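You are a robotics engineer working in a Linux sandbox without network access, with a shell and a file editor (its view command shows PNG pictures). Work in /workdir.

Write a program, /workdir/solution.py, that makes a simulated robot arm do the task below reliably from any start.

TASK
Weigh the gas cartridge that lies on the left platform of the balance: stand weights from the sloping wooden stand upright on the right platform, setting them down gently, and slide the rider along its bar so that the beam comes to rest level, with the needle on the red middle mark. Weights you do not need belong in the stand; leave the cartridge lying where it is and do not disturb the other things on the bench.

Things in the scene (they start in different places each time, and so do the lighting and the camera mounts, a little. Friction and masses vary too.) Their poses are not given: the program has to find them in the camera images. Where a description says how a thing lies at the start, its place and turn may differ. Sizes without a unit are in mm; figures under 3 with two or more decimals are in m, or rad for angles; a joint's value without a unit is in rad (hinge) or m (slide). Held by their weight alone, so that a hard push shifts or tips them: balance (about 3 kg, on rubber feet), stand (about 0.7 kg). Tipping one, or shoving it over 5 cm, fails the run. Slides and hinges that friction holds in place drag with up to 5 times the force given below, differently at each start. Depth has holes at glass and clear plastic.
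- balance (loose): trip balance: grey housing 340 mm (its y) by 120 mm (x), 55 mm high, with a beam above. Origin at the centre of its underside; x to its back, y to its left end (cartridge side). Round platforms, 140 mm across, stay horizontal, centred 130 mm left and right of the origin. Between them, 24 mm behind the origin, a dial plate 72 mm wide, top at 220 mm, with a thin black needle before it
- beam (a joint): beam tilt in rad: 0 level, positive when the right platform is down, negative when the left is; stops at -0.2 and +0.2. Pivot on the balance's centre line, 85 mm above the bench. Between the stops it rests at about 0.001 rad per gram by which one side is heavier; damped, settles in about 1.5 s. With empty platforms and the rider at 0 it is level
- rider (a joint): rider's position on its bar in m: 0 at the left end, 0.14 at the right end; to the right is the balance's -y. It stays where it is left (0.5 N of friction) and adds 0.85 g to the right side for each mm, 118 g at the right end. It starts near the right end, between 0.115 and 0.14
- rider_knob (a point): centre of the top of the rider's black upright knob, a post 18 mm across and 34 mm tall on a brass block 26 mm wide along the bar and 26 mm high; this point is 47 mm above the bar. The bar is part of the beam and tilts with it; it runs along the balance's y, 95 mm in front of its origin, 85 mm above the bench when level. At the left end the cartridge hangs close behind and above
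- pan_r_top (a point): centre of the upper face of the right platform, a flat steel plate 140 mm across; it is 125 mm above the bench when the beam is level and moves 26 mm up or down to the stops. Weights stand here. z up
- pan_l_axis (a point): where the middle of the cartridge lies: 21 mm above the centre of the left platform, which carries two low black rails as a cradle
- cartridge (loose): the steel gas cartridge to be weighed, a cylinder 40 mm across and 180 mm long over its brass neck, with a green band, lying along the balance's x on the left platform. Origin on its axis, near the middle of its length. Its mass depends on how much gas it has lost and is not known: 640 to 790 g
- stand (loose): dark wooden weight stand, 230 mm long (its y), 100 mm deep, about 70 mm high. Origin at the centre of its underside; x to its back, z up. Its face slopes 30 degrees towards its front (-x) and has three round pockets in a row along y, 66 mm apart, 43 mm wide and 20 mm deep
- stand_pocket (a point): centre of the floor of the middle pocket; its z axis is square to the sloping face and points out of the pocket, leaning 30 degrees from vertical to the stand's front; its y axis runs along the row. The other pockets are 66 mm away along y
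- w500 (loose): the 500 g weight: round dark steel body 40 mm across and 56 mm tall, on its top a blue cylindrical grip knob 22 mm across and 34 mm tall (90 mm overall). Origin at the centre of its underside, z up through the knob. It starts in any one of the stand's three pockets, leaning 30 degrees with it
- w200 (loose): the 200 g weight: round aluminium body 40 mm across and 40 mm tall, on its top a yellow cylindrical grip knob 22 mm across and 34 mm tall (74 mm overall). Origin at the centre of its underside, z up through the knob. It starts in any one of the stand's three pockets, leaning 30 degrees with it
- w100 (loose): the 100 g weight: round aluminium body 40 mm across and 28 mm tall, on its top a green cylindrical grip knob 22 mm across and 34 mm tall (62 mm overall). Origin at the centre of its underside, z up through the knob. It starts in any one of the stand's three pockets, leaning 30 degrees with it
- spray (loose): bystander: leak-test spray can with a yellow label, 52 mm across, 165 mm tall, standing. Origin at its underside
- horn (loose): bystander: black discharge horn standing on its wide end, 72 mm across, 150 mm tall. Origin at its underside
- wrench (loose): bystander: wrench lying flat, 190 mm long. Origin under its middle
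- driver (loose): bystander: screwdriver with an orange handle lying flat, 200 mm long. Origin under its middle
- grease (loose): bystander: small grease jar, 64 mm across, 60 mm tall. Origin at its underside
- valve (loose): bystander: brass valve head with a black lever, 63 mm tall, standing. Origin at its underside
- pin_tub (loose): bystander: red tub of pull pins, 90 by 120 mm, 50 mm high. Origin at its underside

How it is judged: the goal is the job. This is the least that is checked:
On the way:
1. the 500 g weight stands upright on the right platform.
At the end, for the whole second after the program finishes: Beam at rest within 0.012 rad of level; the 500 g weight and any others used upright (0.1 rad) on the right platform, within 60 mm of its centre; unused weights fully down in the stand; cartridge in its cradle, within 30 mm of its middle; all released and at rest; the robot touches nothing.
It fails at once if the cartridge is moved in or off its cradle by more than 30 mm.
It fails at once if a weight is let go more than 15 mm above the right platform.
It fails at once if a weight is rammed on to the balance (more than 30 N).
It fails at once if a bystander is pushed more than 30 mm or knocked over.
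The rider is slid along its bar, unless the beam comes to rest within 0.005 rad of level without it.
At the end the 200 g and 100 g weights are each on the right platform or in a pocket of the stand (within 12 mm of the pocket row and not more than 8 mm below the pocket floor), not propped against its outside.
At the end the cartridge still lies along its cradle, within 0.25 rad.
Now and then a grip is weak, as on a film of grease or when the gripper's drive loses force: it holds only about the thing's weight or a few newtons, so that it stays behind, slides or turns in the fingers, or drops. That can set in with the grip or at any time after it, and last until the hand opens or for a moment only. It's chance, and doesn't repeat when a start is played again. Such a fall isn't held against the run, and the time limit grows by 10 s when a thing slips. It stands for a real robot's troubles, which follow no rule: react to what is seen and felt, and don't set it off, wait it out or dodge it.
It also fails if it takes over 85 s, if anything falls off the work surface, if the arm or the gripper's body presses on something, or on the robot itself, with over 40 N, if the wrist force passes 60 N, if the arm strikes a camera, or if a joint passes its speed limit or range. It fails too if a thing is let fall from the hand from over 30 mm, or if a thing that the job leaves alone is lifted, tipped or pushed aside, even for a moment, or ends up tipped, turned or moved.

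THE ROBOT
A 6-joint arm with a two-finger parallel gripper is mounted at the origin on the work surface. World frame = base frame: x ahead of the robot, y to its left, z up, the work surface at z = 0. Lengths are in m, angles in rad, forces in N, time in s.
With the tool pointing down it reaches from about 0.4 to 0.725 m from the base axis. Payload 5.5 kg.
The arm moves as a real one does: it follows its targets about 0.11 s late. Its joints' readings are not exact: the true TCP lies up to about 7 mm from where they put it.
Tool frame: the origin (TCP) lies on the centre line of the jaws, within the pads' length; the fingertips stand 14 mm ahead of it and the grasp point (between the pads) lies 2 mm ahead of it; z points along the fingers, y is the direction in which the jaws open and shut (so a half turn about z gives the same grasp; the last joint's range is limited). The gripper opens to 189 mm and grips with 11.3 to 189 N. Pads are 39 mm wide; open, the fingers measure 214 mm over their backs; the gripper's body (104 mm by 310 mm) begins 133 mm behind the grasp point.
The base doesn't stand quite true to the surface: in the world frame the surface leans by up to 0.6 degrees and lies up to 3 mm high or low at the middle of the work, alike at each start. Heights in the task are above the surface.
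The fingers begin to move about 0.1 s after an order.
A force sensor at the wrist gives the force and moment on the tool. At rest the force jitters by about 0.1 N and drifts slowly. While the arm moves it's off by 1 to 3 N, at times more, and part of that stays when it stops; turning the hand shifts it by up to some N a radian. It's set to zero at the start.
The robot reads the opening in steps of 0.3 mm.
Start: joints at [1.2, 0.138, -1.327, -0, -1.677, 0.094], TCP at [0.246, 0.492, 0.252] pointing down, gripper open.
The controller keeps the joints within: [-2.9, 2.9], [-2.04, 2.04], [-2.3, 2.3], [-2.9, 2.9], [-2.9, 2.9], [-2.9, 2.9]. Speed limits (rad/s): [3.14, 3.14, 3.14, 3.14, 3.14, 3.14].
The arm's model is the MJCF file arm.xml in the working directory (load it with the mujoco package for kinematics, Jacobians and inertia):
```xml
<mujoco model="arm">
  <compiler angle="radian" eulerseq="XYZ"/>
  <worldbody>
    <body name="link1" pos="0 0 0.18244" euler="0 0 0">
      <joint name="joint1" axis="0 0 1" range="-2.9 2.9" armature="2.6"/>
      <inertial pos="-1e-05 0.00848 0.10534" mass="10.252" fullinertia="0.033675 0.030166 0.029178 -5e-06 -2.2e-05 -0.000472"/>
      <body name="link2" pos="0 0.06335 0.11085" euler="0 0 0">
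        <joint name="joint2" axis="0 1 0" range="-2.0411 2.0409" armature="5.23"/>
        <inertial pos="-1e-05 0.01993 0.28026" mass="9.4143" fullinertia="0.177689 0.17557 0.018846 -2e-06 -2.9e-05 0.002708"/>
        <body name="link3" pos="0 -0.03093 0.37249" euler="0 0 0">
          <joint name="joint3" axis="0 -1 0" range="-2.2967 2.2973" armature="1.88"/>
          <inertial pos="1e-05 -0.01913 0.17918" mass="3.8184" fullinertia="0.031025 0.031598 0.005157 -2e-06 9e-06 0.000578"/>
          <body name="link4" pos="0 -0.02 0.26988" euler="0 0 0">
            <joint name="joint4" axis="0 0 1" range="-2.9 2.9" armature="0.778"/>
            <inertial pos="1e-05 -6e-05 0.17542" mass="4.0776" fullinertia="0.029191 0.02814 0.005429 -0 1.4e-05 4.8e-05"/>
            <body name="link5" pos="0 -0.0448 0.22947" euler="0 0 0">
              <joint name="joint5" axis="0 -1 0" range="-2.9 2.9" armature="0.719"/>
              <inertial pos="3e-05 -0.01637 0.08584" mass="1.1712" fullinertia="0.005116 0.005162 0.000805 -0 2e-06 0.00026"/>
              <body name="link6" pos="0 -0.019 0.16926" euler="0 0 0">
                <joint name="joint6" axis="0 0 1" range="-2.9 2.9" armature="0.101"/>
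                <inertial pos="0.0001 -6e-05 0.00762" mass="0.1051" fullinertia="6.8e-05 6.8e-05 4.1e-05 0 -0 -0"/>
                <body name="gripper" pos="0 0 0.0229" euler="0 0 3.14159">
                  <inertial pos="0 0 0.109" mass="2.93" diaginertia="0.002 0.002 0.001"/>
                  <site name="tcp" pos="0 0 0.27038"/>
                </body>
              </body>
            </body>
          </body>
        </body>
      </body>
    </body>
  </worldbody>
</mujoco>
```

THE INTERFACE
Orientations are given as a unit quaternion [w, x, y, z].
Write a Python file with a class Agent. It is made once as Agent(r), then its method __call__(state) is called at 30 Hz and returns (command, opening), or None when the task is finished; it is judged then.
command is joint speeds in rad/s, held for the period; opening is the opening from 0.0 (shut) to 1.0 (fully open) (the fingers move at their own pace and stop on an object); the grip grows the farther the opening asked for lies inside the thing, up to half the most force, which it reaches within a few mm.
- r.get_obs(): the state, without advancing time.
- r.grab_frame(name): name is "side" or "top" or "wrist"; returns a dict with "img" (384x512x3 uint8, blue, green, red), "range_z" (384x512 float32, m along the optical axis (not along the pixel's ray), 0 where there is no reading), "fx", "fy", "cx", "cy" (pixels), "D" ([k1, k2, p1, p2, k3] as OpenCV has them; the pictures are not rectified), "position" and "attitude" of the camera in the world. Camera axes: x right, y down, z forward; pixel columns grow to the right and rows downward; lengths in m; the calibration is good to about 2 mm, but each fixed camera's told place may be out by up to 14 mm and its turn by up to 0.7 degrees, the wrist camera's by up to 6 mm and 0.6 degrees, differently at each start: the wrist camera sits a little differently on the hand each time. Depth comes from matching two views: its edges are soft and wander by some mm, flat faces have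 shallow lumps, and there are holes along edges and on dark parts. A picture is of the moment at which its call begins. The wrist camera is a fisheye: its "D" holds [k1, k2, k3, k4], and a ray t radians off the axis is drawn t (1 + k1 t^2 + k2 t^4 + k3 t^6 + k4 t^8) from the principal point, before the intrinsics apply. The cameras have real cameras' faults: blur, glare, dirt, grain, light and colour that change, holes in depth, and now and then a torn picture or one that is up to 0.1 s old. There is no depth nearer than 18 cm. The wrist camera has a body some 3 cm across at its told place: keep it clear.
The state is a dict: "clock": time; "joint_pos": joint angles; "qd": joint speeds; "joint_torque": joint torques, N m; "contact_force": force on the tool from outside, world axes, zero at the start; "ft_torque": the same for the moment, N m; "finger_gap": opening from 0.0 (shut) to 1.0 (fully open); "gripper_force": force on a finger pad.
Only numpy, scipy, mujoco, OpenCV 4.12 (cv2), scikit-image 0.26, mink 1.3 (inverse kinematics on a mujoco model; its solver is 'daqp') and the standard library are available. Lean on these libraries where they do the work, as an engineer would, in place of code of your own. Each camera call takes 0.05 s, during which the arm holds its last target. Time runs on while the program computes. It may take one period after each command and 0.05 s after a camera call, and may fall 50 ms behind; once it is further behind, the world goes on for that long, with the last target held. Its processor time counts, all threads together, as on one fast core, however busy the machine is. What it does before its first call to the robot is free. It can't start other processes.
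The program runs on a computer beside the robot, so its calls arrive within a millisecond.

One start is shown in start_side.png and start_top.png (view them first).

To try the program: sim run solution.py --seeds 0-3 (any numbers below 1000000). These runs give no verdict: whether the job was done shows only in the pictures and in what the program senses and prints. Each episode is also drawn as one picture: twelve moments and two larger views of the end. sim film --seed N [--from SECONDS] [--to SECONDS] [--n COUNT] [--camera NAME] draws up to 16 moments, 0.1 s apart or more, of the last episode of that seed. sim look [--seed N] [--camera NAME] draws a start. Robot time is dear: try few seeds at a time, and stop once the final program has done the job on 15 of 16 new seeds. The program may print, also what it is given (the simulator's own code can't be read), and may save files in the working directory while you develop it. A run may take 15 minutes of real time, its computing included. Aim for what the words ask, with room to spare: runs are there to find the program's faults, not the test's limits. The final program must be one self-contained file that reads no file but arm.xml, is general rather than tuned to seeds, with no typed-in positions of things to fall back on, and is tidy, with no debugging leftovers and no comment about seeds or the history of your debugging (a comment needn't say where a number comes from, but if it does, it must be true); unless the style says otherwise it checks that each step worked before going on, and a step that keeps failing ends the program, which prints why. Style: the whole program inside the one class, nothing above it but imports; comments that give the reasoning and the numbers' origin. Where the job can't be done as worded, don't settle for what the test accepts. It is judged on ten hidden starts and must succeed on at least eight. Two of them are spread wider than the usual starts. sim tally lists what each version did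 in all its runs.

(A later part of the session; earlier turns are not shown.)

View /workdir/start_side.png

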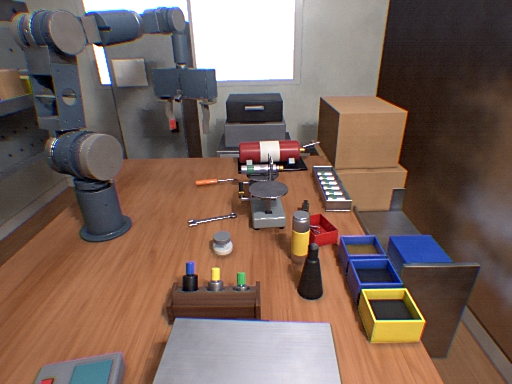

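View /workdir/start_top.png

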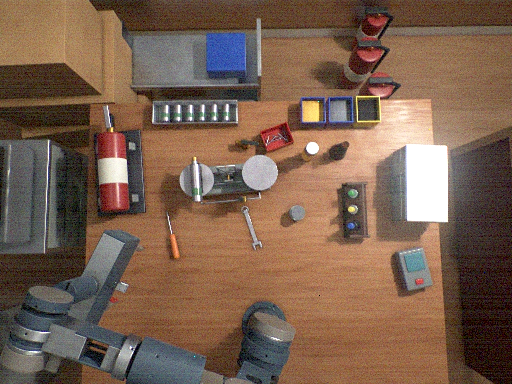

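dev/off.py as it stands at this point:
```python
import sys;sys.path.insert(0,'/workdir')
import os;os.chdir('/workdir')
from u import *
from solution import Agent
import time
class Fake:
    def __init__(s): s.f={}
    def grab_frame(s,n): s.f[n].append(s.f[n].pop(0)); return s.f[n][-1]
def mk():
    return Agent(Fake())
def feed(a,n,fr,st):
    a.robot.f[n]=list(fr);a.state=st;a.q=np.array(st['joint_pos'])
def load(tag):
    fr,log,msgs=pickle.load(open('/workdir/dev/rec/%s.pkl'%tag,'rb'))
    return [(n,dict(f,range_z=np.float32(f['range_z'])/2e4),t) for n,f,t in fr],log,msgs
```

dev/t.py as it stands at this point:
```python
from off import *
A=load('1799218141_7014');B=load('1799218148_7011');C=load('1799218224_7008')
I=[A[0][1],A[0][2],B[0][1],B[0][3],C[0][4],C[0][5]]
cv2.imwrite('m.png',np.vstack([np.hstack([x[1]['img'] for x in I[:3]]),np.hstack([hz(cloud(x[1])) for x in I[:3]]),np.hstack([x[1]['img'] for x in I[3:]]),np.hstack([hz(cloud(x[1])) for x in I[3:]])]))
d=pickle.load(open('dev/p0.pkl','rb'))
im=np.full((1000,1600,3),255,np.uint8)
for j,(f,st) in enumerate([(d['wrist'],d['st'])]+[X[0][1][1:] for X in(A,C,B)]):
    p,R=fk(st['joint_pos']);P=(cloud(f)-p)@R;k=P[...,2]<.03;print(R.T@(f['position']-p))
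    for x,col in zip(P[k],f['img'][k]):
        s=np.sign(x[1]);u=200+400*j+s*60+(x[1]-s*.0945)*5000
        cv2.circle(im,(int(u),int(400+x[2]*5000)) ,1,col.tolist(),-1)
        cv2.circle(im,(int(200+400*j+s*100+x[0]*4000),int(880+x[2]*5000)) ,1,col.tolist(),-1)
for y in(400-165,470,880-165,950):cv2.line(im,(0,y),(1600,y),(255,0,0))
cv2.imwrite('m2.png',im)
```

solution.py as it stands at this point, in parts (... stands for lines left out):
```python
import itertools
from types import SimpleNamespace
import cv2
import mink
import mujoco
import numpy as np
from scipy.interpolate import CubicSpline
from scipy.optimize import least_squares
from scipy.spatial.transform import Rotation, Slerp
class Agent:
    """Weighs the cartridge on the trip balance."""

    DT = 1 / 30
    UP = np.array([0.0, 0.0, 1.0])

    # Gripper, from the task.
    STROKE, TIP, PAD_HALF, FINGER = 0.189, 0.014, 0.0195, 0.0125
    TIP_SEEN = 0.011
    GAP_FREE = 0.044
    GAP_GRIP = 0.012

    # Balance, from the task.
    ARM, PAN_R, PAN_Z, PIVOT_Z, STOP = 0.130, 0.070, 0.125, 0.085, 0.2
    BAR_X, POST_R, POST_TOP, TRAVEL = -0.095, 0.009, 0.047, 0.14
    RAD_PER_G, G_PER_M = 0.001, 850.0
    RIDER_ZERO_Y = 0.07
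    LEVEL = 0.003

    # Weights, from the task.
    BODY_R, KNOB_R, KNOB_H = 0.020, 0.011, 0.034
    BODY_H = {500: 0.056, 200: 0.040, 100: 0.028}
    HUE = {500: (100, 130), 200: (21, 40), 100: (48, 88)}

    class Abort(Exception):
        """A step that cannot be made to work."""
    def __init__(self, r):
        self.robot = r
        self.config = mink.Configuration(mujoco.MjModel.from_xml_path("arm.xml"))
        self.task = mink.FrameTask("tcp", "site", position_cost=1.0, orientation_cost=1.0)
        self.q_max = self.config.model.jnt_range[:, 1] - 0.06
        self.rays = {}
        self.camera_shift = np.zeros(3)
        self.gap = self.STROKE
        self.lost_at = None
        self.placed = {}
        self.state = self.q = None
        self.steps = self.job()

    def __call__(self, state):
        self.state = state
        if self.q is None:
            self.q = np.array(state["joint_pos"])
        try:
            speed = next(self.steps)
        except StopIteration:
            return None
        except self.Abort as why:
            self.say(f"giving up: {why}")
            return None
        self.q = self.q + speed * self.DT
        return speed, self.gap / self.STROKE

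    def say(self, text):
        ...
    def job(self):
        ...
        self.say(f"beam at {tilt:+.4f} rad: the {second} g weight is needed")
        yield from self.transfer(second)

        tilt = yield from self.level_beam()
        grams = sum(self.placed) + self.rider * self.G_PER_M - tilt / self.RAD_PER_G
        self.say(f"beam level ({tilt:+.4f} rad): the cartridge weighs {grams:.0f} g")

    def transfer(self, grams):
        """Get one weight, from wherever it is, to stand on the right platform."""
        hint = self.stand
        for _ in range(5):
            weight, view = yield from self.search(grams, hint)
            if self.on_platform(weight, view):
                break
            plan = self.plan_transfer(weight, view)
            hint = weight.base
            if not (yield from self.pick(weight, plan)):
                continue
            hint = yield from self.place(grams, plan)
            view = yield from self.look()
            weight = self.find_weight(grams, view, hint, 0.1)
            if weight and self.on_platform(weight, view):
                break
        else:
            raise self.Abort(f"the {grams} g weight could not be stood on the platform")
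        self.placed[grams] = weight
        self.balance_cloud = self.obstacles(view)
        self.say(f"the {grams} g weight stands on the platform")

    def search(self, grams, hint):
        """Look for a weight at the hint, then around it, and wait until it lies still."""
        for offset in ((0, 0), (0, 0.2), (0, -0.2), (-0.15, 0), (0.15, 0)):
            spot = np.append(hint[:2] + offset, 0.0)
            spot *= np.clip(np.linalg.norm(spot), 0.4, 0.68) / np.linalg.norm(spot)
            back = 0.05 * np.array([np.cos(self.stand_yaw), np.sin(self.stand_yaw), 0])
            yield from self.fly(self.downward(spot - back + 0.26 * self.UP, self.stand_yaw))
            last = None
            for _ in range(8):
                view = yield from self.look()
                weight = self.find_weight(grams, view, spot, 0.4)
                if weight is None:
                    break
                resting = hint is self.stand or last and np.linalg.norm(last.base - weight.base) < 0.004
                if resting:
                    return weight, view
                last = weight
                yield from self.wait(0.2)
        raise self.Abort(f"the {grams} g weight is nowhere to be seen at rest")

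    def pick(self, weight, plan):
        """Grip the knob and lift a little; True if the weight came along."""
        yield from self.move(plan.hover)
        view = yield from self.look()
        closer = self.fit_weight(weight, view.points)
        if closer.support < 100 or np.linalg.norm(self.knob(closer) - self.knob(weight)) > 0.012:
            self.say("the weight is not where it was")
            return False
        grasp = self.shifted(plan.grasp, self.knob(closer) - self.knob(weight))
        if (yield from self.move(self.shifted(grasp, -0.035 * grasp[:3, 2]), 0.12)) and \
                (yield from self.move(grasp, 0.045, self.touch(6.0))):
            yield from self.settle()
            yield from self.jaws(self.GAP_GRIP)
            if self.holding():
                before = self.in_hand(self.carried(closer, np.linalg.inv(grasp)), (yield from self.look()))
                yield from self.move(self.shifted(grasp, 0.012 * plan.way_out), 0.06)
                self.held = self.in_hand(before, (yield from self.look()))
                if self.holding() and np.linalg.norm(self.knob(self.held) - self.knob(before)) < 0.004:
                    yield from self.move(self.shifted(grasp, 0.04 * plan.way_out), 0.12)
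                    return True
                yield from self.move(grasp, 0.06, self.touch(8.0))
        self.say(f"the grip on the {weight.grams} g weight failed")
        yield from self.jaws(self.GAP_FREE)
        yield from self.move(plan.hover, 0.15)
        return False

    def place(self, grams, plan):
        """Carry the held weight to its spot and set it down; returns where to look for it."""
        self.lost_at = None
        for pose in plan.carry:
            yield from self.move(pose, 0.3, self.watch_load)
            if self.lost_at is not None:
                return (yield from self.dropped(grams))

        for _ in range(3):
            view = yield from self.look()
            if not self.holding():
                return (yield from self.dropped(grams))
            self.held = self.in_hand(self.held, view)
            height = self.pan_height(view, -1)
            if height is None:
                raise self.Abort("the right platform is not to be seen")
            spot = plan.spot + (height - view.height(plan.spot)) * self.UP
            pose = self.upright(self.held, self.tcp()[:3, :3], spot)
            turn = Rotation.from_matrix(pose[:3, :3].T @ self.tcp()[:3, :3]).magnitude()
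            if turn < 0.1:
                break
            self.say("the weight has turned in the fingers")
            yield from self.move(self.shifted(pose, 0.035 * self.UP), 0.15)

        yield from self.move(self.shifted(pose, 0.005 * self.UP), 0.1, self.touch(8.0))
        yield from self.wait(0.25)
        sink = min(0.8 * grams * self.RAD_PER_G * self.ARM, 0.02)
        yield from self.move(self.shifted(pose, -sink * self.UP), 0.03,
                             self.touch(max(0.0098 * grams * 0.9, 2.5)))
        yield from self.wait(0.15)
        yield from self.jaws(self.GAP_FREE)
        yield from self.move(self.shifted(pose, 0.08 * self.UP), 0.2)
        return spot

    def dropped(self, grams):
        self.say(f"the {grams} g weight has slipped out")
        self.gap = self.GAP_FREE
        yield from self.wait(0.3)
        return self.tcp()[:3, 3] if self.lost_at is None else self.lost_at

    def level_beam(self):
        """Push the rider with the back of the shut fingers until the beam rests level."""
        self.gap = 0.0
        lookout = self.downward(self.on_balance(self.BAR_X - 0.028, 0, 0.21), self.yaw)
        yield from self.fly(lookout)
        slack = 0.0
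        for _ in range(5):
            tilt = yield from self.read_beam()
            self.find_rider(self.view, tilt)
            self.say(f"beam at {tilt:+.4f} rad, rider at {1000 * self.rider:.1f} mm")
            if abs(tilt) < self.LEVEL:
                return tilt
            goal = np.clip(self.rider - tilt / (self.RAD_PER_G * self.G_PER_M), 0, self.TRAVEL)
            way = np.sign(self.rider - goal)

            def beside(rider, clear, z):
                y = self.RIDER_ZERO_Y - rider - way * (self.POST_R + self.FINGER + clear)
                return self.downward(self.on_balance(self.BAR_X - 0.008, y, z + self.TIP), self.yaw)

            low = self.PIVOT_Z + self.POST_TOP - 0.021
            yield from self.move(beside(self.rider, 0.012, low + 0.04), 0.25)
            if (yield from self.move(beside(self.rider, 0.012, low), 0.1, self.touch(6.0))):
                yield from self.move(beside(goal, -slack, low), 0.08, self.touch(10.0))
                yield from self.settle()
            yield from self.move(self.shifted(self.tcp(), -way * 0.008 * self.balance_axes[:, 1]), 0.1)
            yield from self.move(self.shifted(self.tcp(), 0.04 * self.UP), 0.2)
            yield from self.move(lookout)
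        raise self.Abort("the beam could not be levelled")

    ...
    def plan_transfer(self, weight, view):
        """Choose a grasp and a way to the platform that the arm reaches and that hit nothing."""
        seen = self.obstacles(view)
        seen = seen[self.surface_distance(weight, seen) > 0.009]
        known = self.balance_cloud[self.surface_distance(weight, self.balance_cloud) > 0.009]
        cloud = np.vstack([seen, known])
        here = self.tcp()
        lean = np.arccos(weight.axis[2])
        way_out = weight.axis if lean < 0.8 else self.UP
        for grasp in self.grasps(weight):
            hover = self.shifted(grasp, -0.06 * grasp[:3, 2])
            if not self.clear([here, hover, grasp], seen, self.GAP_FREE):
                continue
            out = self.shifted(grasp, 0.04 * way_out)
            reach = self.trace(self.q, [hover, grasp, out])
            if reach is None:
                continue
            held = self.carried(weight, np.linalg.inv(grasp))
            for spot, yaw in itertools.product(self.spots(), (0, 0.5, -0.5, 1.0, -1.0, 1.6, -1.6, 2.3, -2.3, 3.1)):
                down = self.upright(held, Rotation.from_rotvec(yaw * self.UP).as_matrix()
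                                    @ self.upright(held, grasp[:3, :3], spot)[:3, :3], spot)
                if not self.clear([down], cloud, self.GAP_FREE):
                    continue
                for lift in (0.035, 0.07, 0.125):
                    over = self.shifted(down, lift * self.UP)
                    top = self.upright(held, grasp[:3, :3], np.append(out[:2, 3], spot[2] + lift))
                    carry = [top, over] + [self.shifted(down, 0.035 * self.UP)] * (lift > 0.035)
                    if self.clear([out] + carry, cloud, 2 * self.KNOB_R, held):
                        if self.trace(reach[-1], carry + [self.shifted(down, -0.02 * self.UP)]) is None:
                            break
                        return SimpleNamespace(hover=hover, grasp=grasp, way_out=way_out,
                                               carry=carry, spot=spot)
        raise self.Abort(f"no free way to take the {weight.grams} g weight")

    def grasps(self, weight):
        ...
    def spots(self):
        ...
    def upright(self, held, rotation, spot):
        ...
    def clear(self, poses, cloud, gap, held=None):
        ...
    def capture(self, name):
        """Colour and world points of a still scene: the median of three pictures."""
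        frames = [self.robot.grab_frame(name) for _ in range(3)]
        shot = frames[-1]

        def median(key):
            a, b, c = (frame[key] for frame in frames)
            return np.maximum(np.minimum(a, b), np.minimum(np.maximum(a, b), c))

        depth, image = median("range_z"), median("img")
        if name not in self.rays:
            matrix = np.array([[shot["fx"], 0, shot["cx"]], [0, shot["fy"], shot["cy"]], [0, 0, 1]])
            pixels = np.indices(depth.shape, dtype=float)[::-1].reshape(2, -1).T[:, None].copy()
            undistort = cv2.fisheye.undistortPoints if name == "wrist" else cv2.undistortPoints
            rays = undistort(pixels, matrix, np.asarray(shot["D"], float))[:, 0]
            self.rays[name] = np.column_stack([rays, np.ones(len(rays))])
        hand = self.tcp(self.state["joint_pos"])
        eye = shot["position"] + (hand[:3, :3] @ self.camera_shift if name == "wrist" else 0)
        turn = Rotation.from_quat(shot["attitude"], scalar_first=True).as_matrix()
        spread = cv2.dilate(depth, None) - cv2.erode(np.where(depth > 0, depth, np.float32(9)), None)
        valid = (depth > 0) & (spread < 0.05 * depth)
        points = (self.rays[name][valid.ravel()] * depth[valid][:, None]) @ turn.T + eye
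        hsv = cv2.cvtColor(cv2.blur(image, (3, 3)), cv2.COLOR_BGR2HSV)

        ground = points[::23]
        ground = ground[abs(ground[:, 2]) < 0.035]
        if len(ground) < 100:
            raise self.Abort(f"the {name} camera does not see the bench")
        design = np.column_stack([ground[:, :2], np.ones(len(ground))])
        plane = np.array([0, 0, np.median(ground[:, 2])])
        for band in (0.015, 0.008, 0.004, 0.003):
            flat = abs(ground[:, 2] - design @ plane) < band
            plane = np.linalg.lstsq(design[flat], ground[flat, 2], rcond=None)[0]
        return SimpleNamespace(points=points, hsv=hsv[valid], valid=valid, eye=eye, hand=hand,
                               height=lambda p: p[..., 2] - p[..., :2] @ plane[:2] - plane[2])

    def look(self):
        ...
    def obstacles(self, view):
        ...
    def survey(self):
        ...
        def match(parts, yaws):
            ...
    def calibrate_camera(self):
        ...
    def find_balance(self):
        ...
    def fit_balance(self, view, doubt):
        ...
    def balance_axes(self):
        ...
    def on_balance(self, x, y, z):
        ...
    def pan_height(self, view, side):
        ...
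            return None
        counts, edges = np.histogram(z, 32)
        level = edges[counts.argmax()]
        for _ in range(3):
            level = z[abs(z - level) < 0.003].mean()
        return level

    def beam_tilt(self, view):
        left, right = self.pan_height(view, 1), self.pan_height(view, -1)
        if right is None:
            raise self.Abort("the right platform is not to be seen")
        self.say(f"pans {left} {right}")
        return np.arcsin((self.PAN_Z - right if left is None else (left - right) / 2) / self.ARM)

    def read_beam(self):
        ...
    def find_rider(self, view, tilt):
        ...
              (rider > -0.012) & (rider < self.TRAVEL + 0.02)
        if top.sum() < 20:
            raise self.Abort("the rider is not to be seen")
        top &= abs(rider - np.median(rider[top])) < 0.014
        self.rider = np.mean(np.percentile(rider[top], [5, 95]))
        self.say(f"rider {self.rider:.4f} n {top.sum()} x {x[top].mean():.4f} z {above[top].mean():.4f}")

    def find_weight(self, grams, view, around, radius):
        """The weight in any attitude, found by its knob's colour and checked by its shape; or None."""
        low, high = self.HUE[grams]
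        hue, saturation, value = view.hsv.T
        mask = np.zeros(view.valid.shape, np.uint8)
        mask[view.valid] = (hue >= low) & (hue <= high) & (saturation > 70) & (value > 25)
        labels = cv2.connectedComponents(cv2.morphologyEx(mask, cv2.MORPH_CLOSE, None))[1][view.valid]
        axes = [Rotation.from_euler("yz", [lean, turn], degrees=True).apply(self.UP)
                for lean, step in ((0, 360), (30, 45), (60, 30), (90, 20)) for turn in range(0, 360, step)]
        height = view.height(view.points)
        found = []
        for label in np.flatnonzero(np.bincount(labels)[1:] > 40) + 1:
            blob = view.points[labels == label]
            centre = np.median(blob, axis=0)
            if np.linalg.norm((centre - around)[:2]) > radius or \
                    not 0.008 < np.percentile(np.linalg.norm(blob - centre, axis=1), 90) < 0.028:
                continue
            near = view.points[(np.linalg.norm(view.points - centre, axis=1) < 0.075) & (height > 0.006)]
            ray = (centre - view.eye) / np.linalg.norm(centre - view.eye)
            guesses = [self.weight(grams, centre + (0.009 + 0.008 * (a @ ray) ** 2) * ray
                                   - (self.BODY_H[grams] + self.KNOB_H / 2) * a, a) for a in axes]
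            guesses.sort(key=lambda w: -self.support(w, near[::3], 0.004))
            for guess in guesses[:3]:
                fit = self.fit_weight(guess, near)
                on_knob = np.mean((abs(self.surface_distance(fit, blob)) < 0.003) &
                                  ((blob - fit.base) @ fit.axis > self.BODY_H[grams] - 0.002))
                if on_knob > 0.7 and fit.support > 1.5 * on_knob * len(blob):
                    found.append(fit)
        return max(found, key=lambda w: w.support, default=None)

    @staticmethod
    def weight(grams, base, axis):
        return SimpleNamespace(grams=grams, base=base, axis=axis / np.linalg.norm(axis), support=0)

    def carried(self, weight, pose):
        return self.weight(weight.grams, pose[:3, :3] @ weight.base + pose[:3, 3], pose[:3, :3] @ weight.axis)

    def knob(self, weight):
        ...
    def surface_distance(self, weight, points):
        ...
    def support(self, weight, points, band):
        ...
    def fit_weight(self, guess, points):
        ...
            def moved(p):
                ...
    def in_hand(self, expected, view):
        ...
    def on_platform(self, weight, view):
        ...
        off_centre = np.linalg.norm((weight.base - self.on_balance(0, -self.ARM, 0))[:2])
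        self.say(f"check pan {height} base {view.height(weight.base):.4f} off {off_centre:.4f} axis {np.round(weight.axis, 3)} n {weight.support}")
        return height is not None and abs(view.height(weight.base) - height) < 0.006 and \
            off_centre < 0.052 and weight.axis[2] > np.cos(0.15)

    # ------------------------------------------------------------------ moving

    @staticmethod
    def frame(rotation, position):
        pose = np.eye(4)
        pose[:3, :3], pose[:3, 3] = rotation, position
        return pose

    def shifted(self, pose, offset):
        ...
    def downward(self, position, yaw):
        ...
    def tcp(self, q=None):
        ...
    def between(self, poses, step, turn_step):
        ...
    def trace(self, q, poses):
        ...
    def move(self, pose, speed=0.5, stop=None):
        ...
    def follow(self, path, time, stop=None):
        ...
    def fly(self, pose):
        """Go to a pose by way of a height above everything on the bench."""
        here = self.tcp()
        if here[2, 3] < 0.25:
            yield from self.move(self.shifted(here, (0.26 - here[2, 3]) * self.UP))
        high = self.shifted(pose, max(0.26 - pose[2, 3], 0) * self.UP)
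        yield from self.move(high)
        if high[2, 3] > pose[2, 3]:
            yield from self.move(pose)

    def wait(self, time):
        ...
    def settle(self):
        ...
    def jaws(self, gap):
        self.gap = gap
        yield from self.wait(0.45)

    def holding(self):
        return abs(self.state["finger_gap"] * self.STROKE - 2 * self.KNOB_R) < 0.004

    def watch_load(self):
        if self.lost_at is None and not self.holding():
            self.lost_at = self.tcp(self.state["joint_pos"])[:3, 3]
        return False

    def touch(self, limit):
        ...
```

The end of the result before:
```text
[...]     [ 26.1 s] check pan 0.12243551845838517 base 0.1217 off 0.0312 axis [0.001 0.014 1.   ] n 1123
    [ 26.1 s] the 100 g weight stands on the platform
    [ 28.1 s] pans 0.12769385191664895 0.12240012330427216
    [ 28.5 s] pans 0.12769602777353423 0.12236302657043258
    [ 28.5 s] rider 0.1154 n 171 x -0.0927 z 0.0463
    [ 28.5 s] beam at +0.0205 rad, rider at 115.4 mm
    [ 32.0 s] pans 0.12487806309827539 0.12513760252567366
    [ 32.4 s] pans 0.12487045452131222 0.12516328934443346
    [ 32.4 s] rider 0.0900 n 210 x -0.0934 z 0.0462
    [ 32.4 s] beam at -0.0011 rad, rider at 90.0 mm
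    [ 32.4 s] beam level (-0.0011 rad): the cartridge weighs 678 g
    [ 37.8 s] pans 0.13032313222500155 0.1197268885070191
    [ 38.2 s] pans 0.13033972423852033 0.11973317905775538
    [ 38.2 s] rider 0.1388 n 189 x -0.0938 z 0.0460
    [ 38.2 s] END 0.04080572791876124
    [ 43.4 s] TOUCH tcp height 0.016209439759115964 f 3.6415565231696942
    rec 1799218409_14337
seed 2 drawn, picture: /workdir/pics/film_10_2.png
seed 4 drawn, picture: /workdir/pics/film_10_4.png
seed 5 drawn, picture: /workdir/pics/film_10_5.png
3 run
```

```bash
cd /workdir; sed -i 's/TIP_SEEN = 0.011/TIP_SEEN = 0.010/' solution.py; cd dev; cat > t.py <<'E'
from off import *
fr,log,msgs=load('1799218415_14339')
print([(i,round(f[2]['clock'],1)) for i,f in enumerate(fr)])
ids=[3,8,11,12,13,14,18,19,20]
I=[fr[i][1]['img'] for i in ids]
cv2.imwrite('m.png',np.vstack([np.hstack(I[i:i+3]) for i in(0,3,6)]))
E
python t.py
```

View /workdir/m.png

```text
[(0, 0.0), (1, 0.0), (2, 2.1), (3, 3.9), (4, 5.4), (5, 7.6), (6, 8.5), (7, 11.8), (8, 14.7), (9, 16.1), (10, 16.5), (11, 16.6), (12, 17.0), (13, 18.7), (14, 20.1), (15, 21.9), (16, 23.5), (17, 24.8), (18, 27.0), (19, 28.3), (20, 31.3), (21, 34.6), (22, 36.2), (23, 37.5), (24, 39.2), (25, 40.6), (26, 42.4)]
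```

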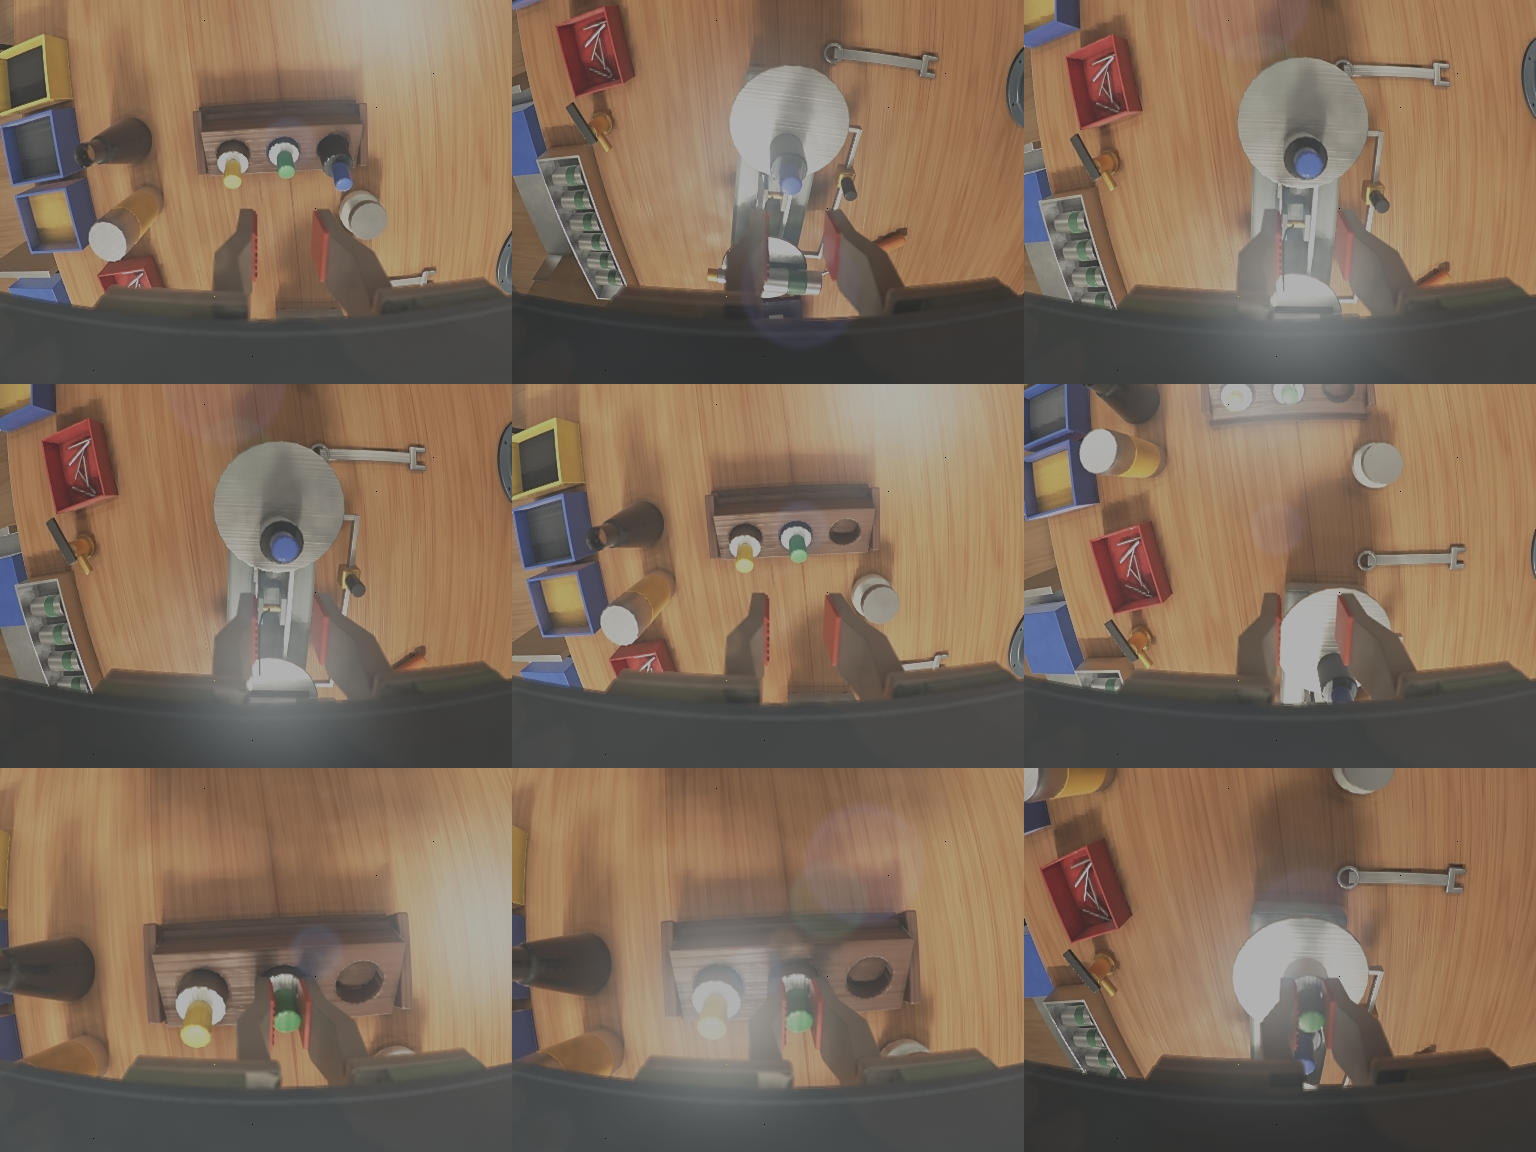

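```bash
cd /workdir; python - <<'E'
s=open('solution.py').read()
def rep(a,b):
    global s
    assert s.count(a)==1,(a,s.count(a)); s=s.replace(a,b)
def span(a,b,new):
    global s
    i=s.index(a);j=s.index(b,i);s=s[:i]+new+s[j:]
span("    def transfer(","    def pick(",'''    def transfer(self, grams):
        """Get one weight, from wherever it is, to stand on the right platform."""
        hint = self.stand
        for attempt in range(5):
            weight, view = yield from self.search(grams, hint, attempt)
            if self.on_platform(weight, view):
                break
            hint = weight.base
            plan = self.plan_transfer(weight, view)
            if plan is None:
                self.say(f"no free way to take the {grams} g weight")
                continue
            if not (yield from self.pick(weight, plan)):
                continue
            if not (yield from self.place(plan)):
                self.say(f"the {grams} g weight has slipped out")
                hint = self.last_held_at
                self.gap = self.GAP_FREE
                continue
            view = yield from self.look()
            hint = self.on_pan(plan.spot, view)
            weight = self.fit_weight(self.weight(grams, hint, self.UP), view.points)
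            if self.convincing(weight, view) and self.on_platform(weight, view):
                break
        else:
            raise self.Abort(f"the {grams} g weight could not be stood on the platform")
        self.placed[grams] = weight
        self.balance_cloud = self.obstacles(view)
        self.say(f"the {grams} g weight stands on the platform")

    def search(self, grams, hint, attempt):
        """Look for a weight at the hint, then around it, until it is seen lying still."""
        for count, offset in enumerate(((0, 0), (0, 0), (0, 0.2), (0, -0.2), (-0.18, 0), (0.18, 0))):
            yaw = self.stand_yaw + (0, 0.5, -0.5)[(attempt + count) % 3]
            spot = np.append(hint[:2] + offset, 0.0)
            eye = spot - 0.05 * np.array([np.cos(yaw), np.sin(yaw), 0])
            eye *= np.clip(np.linalg.norm(eye), 0.36, 0.68) / np.linalg.norm(eye)
            yield from self.fly(self.downward(eye + self.SAFE_Z * self.UP, yaw))
            last = None
            for _ in range(8):
                view = yield from self.look()
                weight = self.weight_in_pocket(grams, view)
                if weight:
                    return weight, view
                weight = self.weight_by_colour(grams, view)
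                if weight is None:
                    break
                if last and np.linalg.norm(self.knob(last) - self.knob(weight)) < 0.002:
                    return weight, view
                last = weight
                yield from self.wait(0.2)
            hint = last.base if last else hint
        raise self.Abort(f"the {grams} g weight is nowhere to be seen at rest")

''')
span("                if self.holding() and np.linalg.norm(self.knob(self.held)","        self.say(f\"the grip on",'''                slid = np.linalg.norm(self.knob(self.held) - self.knob(before))
                if self.holding() and slid < 0.004:
                    self.last_held_at = weight.base
                    yield from self.move(self.shifted(grasp, 0.04 * plan.way_out), 0.12)
                    return True
                if self.holding() and slid < 0.009:
                    yield from self.move(self.shifted(grasp, (slid + 0.002) * plan.way_out), 0.02, self.touch(6.0))
''')
span("    def place(","    def level_beam",'''    def place(self, plan):
        """Carry the held weight to its spot and set it down; False if it fell on the way."""
        grams = self.held.grams
        for pose in plan.carry:
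            yield from self.move(pose, 0.3, self.note_load)
            if not self.holding():
                return False

        for _ in range(3):
            view = yield from self.look()
            if not self.holding():
                return False
            self.held = self.in_hand(self.held, view)
            pose = self.upright(self.held, self.tcp()[:3, :3], self.on_pan(plan.spot, view))
            if Rotation.from_matrix(pose[:3, :3].T @ self.tcp()[:3, :3]).magnitude() < 0.1:
                break
            self.say("the weight has turned in the fingers")
            yield from self.move(self.shifted(pose, 0.035 * self.UP), 0.15)

        yield from self.move(self.shifted(pose, 0.005 * self.UP), 0.1, self.touch(8.0))
        yield from self.wait(0.25)
        sink = min(0.8 * grams * self.RAD_PER_G * self.ARM, 0.02)
        yield from self.move(self.shifted(pose, -sink * self.UP), 0.03,
                             self.touch(max(0.0098 * grams * 0.9, 2.5)))
        yield from self.wait(0.15)
        yield from self.jaws(self.GAP_FREE)
        yield from self.move(self.shifted(pose, 0.08 * self.UP), 0.2)
        return True

''')
span("    def watch_load","    def touch",'''    def note_load(self):
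        if self.holding():
            self.last_held_at = self.tcp(self.state["joint_pos"])[:3, 3]

''')
rep("        self.lost_at = None\n","")
rep("        raise self.Abort(f\"no free way to take the {weight.grams} g weight\")","        return None")
rep("top = self.upright(held, grasp[:3, :3], np.append","top = self.upright(held, down[:3, :3], np.append")
span("    def find_weight","    @staticmethod\n    def weight(",'''    def blobs(self, view, chosen):
        """The chosen points, in groups that hang together in the picture."""
        mask = np.zeros(view.valid.shape, np.uint8)
        mask[view.valid] = chosen
        labels = cv2.connectedComponents(cv2.morphologyEx(mask, cv2.MORPH_CLOSE, None))[1][view.valid]
        return [view.points[labels == label] for label in np.flatnonzero(np.bincount(labels)[1:] > 40) + 1]

    def weight_in_pocket(self, grams, view):
        """The weight in the stand, told by the height of its top, as glare can bleach the colours; or None."""
        length = self.BODY_H[grams] + self.KNOB_H
        tops = (abs(view.height(view.points) - self.POCKET_Z - length * np.cos(self.LEAN)) < 0.007) & \\
               (np.linalg.norm((view.points - self.stand)[:, :2], axis=1) < 0.15)
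        found = []
        for blob, lean in itertools.product(self.blobs(view, tops), (self.LEAN, -self.LEAN)):
            axis = Rotation.from_euler("yz", [lean, self.stand_yaw]).apply(self.UP)
            fit = self.fit_weight(self.weight(grams, np.median(blob, axis=0) - length * axis, axis), view.points)
            if self.convincing(fit, view) and abs(view.height(fit.base) - self.POCKET_Z) < 0.004 and \\
                    fit.axis @ axis > np.cos(0.25):
                found.append(fit)
        return max(found, key=lambda w: w.support, default=None)

    def weight_by_colour(self, grams, view):
        """The weight in any attitude, found by its knob's colour and checked by its shape; or None."""
        low, high = self.HUE[grams]
        hue, saturation, value = view.hsv.T
        raised = view.height(view.points) > 0.006
        axes = [Rotation.from_euler("yz", [lean, turn], degrees=True).apply(self.UP)
                for lean, step in ((0, 360), (30, 45), (60, 30), (90, 20)) for turn in range(0, 360, step)]
        for vivid in (80, 50, 28):
            found = []
            for blob in self.blobs(view, raised & (hue >= low) & (hue <= high) & (saturation > vivid) & (value > 25)):
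                centre = np.median(blob, axis=0)
                if not 0.007 < np.percentile(np.linalg.norm(blob - centre, axis=1), 90) < 0.026:
                    continue
                near = view.points[raised & (np.linalg.norm(view.points - centre, axis=1) < 0.085)]
                ray = (centre - view.eye) / np.linalg.norm(centre - view.eye)
                guesses = [self.weight(grams, centre + (0.009 + 0.008 * (a @ ray) ** 2) * ray
                                       - (self.BODY_H[grams] + self.KNOB_H / 2) * a, a) for a in axes]
                guesses.sort(key=lambda w: -self.support(w, near[::3], 0.004))
                for guess in guesses[:3]:
                    fit = self.fit_weight(guess, near)
                    on_knob = (abs(self.surface_distance(fit, blob)) < 0.003) & \\
                              ((blob - fit.base) @ fit.axis > self.BODY_H[grams] - 0.002)
                    if on_knob.mean() > 0.7 and self.convincing(fit, view):
                        found.append(fit)
            if found:
                return max(found, key=lambda w: w.support)
        return None

    def convincing(self, weight, view):
        """Whether a fit explains enough of the picture: true ones cover over 10 square cm, false ones under 6."""
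        self.area = weight.support * (np.linalg.norm(self.knob(weight) - view.eye) / view.focal) ** 2
        return weight.support * (np.linalg.norm(self.knob(weight) - view.eye) / view.focal) ** 2 > 7.5e-4

''')
rep("eye=eye, hand=hand,","eye=eye, hand=hand, focal=shot[\"fx\"],")
rep("if closer.support < 100 or","if not self.convincing(closer, view) or")
rep("    def beam_tilt(",'''    def on_pan(self, spot, view):
        """The point of the right platform that lies under or over the spot."""
        height = self.pan_height(view, -1)
        if height is None:
            raise self.Abort("the right platform is not to be seen")
        return spot + (height - view.height(spot)) * self.UP

    def beam_tilt(''')
rep("    # Weights, from","    SAFE_Z = 0.275\n    POCKET_Z, LEAN = 0.0355, np.pi / 6\n\n    # Weights, from")
span("        if here[2, 3] < 0.25:","        yield from self.move(high)",'''        if here[2, 3] < self.SAFE_Z - 0.01:
            yield from self.move(self.shifted(here, (self.SAFE_Z - here[2, 3]) * self.UP))
        high = self.shifted(pose, max(self.SAFE_Z - pose[2, 3], 0) * self.UP)
''')
open('solution.py','w').write(s)
E
cd dev; cat >> off.py <<'E'
import glob
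def replay(tag):
    fr,log,msgs=load(tag);a=mk();a.say=lambda t:None
    feed(a,'top',[fr[0][1]],fr[0][2]);feed(a,'wrist',[fr[1][1]],fr[1][2]);a.survey();a.calibrate_camera()
    def V(i): feed(a,'wrist',[fr[i][1]],fr[i][2]);return a.capture('wrist')
    v=V(2);a.tilt=-.2;a.fit_balance(v,.04);a.balance_cloud=a.obstacles(v)
    return a,V,fr
E
cat > t.py <<'E'
from off import *
for tag in('1799218415_14339','1799218415_14335','1799218409_14337'):
  a,V,fr=replay(tag)
  for i in range(3,min(len(fr),24)):
    v=V(i);o=[]
    for g in(500,200,100):
      for f in(a.weight_in_pocket,a.weight_by_colour):
        t=time.process_time();w=f(g,v);t=time.process_time()-t
        if w:a.convincing(w,v)
        o.append('%4.1f %3d %3d'%(a.area*1e4,v.height(w.base)*1000,np.degrees(np.arccos(w.axis[2]))) if w else '     -      ')
    print(i,' | '.join(o))
E
python t.py
cat > t2.py <<'E'
from off import *
a,V,fr=replay('1799218415_14335');v=V(3)
for xy in((.52,-.25),(.45,-.1),(.65,-.14),(.38,-.25)):
  o=[]
  for d in range(0,360,30):
    ax=np.array([np.cos(np.radians(d)),np.sin(np.radians(d)),0]);w=a.weight(200,np.array([*xy,.022])-.04*ax,ax)
    t=time.process_time();p=a.plan_transfer(w,v);t=time.process_time()-t
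    o.append('%s/%.1f'%(int(np.degrees(np.arccos(-p.grasp[2,2]))+.5) if p else '--',t))
  print(xy,*o)
E
python t2.py
```

```text
3 17.4  35  29 | 17.5  35  29 | 14.8  35  30 | 14.8  35  29 | 12.5  35  28 | 12.5  35  28
4 16.0  35  29 |  8.2  17  87 | 13.5  36  31 | 13.4  36  30 | 11.3  35  28 |      -      
5 12.4  36  30 | 12.4  36  30 | 14.4  36  30 | 14.4  35  30 | 12.2  35  29 |      -      
6      -       | 12.2  45  31 | 14.3  35  29 | 14.3  35  29 | 11.7  35  30 |      -      
7      -       | 12.1 186   2 |      -       |      -       |      -       |      -      
8      -       | 14.1 139   1 |      -       |      -       |      -       |      -      
9      -       |  8.1 139   0 |      -       |      -       |      -       |      -      
10      -       |  8.3 139   1 |      -       |      -       |      -       |      -      
11      -       |  8.4 139   1 |      -       |      -       |      -       |      -      
12      -       |  8.3 139   0 |      -       |      -       |      -       |      -      
13      -       |      -       | 15.0  35  30 | 15.0  35  30 | 11.8  35  29 | 11.9  35  28
14      -       |      -       |  9.1  34  27 |      -       |  7.7  35  28 |      -      
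15      -       |      -       |      -       |      -       |      -       |      -      
16      -       |      -       | 14.9  35  28 | 14.8  35  28 | 12.1  36  29 | 12.1  35  29
17      -       |  7.8  51  84 | 11.5  35  29 | 11.6  35  30 | 12.4  35  29 | 12.4  35  29
18      -       |      -       | 13.7  35  29 | 13.7  35  29 |  7.8  36  30 |  7.8  36  29
19      -       |      -       | 13.5  35  30 | 13.5  35  30 |      -       |      -      
20      -       |      -       |      -       |      -       |      -       |      -      
21      -       | 15.8 126   1 |      -       |      -       |      -       | 10.8 125   1
22      -       | 12.1 126   0 |      -       |      -       |      -       |  7.8 126   0
23      -       |  8.9 126   0 |      -       |  8.9 147  91 |      -       |      -      
3 14.6  36  31 | 14.7  36  31 | 14.5  35  29 | 14.5  35  29 | 12.4  35  30 | 12.5  35  29
4 14.6  35  30 | 14.6  35  30 | 13.0  35  29 | 13.0  35  29 | 12.1  35  29 | 12.1  35  29
5 10.2  35  29 | 10.3  35  29 | 13.7  35  29 | 13.7  35  30 | 12.1  35  30 | 12.1  35  30
6      -       |  9.6  45  29 | 13.4  35  30 | 13.4  35  30 | 12.4  35  29 | 12.4  35  29
7      -       | 10.6 186   1 |      -       |      -       |      -       |      -      
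8      -       | 13.4 137   1 |      -       |      -       |      -       |      -      
9      -       | 13.3 137   1 |      -       |      -       |      -       |      -      
10      -       | 13.6 137   1 |      -       |      -       |      -       |      -      
11      -       |      -       | 14.6  35  29 | 14.6  34  29 | 12.3  35  29 | 12.3  35  30
12      -       |      -       | 11.3  35  29 | 11.4  35  29 | 12.0  35  30 | 12.1  35  29
13      -       |      -       | 13.8  35  29 | 13.8  35  29 |  7.8  35  30 |  7.8  35  29
14      -       |      -       | 13.9  35  30 | 13.9  35  30 |      -       |  7.8  45  29
15      -       |      -       |      -       |  9.0 161   0 |      -       |      -      
16      -       | 15.3 123   1 |      -       |      -       |      -       | 10.4 124   2
17      -       | 13.4 123   1 |      -       |      -       |      -       |  9.3 124   2
18      -       | 13.3 123   1 |      -       |      -       |      -       |  9.0 124   2
19      -       | 13.3 125   0 |      -       |      -       |      -       |  8.9 125   1
20      -       | 13.5 124   0 |      -       |      -       |      -       |  9.0 125   3
21      -       | 13.5 121   0 |      -       |      -       |      -       |  8.8 121   1
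22      -       | 12.9 121   1 |      -       |      -       |      -       |  8.9 121   1
23      -       |      -       |      -       |      -       |      -       |      -      
3 16.4  35  29 | 16.4  35  29 | 14.0  34  28 | 14.0  34  28 | 11.9  34  28 | 11.9  35  28
4 15.1  35  30 | 15.1  35  30 | 12.2  34  29 | 12.2  34  29 | 11.5  35  30 | 11.5  35  30
5 11.2  36  30 | 11.2  36  30 | 13.2  35  29 |      -       | 11.8  35  29 | 11.8  35  29
6      -       | 10.1  45  30 | 13.5  35  29 |      -       | 11.6  35  29 | 11.7  35  29
7      -       | 11.1 187   1 |      -       |      -       |      -       |      -      
8      -       | 13.2 134   0 |      -       |      -       |      -       |      -      
9      -       | 13.5 134   1 |      -       |      -       |      -       |      -      
10      -       | 13.1 134   1 |      -       |      -       |      -       |      -      
11      -       |  8.1  57  89 | 14.0  35  28 | 14.1  34  28 | 11.7  35  29 | 11.8  34  28
12      -       |      -       | 14.9  34  29 |      -       | 11.6  35  30 | 11.6  35  29
13      -       |      -       | 14.4  35  30 | 14.4  35  29 |  7.5  35  31 |  7.7  35  30
14      -       |      -       | 14.9  35  29 | 14.9  35  29 |      -       |  7.7  44  29
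15      -       |      -       |      -       |  9.0 159   1 |      -       |      -      
16      -       | 12.2 122   1 |      -       |      -       |      -       | 11.1 121   0
17      -       | 12.1 121   0 |      -       |      -       |      -       | 10.0 122   0
18      -       | 12.8 122   1 |      -       |      -       |      -       |  9.8 122   2
19      -       | 12.4 124   1 |      -       |      -       |      -       |  9.6 124   0
20      -       | 12.6 124   1 |      -       | 11.0 142  81 |      -       |  9.7 124   0
21      -       | 13.0 119   1 |      -       |      -       |      -       |  9.9 119   1
22      -       | 12.8 119   1 |      -       |      -       |      -       | 10.0 119   0
23      -       |      -       |      -       |      -       |      -       |      -      
(0.52, -0.25) 30/0.5 30/0.1 45/0.1 30/0.2 15/0.1 15/0.2 30/0.2 15/0.6 15/0.3 --/0.5 30/0.1 15/0.2
(0.45, -0.1) 15/0.4 15/0.6 30/0.2 15/0.3 15/0.1 --/0.1 --/0.1 15/0.5 45/0.1 30/0.1 30/0.1 45/0.1
(0.65, -0.14) 15/0.2 15/0.1 15/0.4 30/0.2 30/0.2 15/0.3 30/0.6 45/0.1 30/0.1 30/0.1 15/0.1 15/0.1
(0.38, -0.25) 30/0.2 45/0.1 45/0.1 15/0.1 --/0.1 --/0.1 --/0.1 45/0.2 45/0.1 15/0.3 15/0.2 15/0.2
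```

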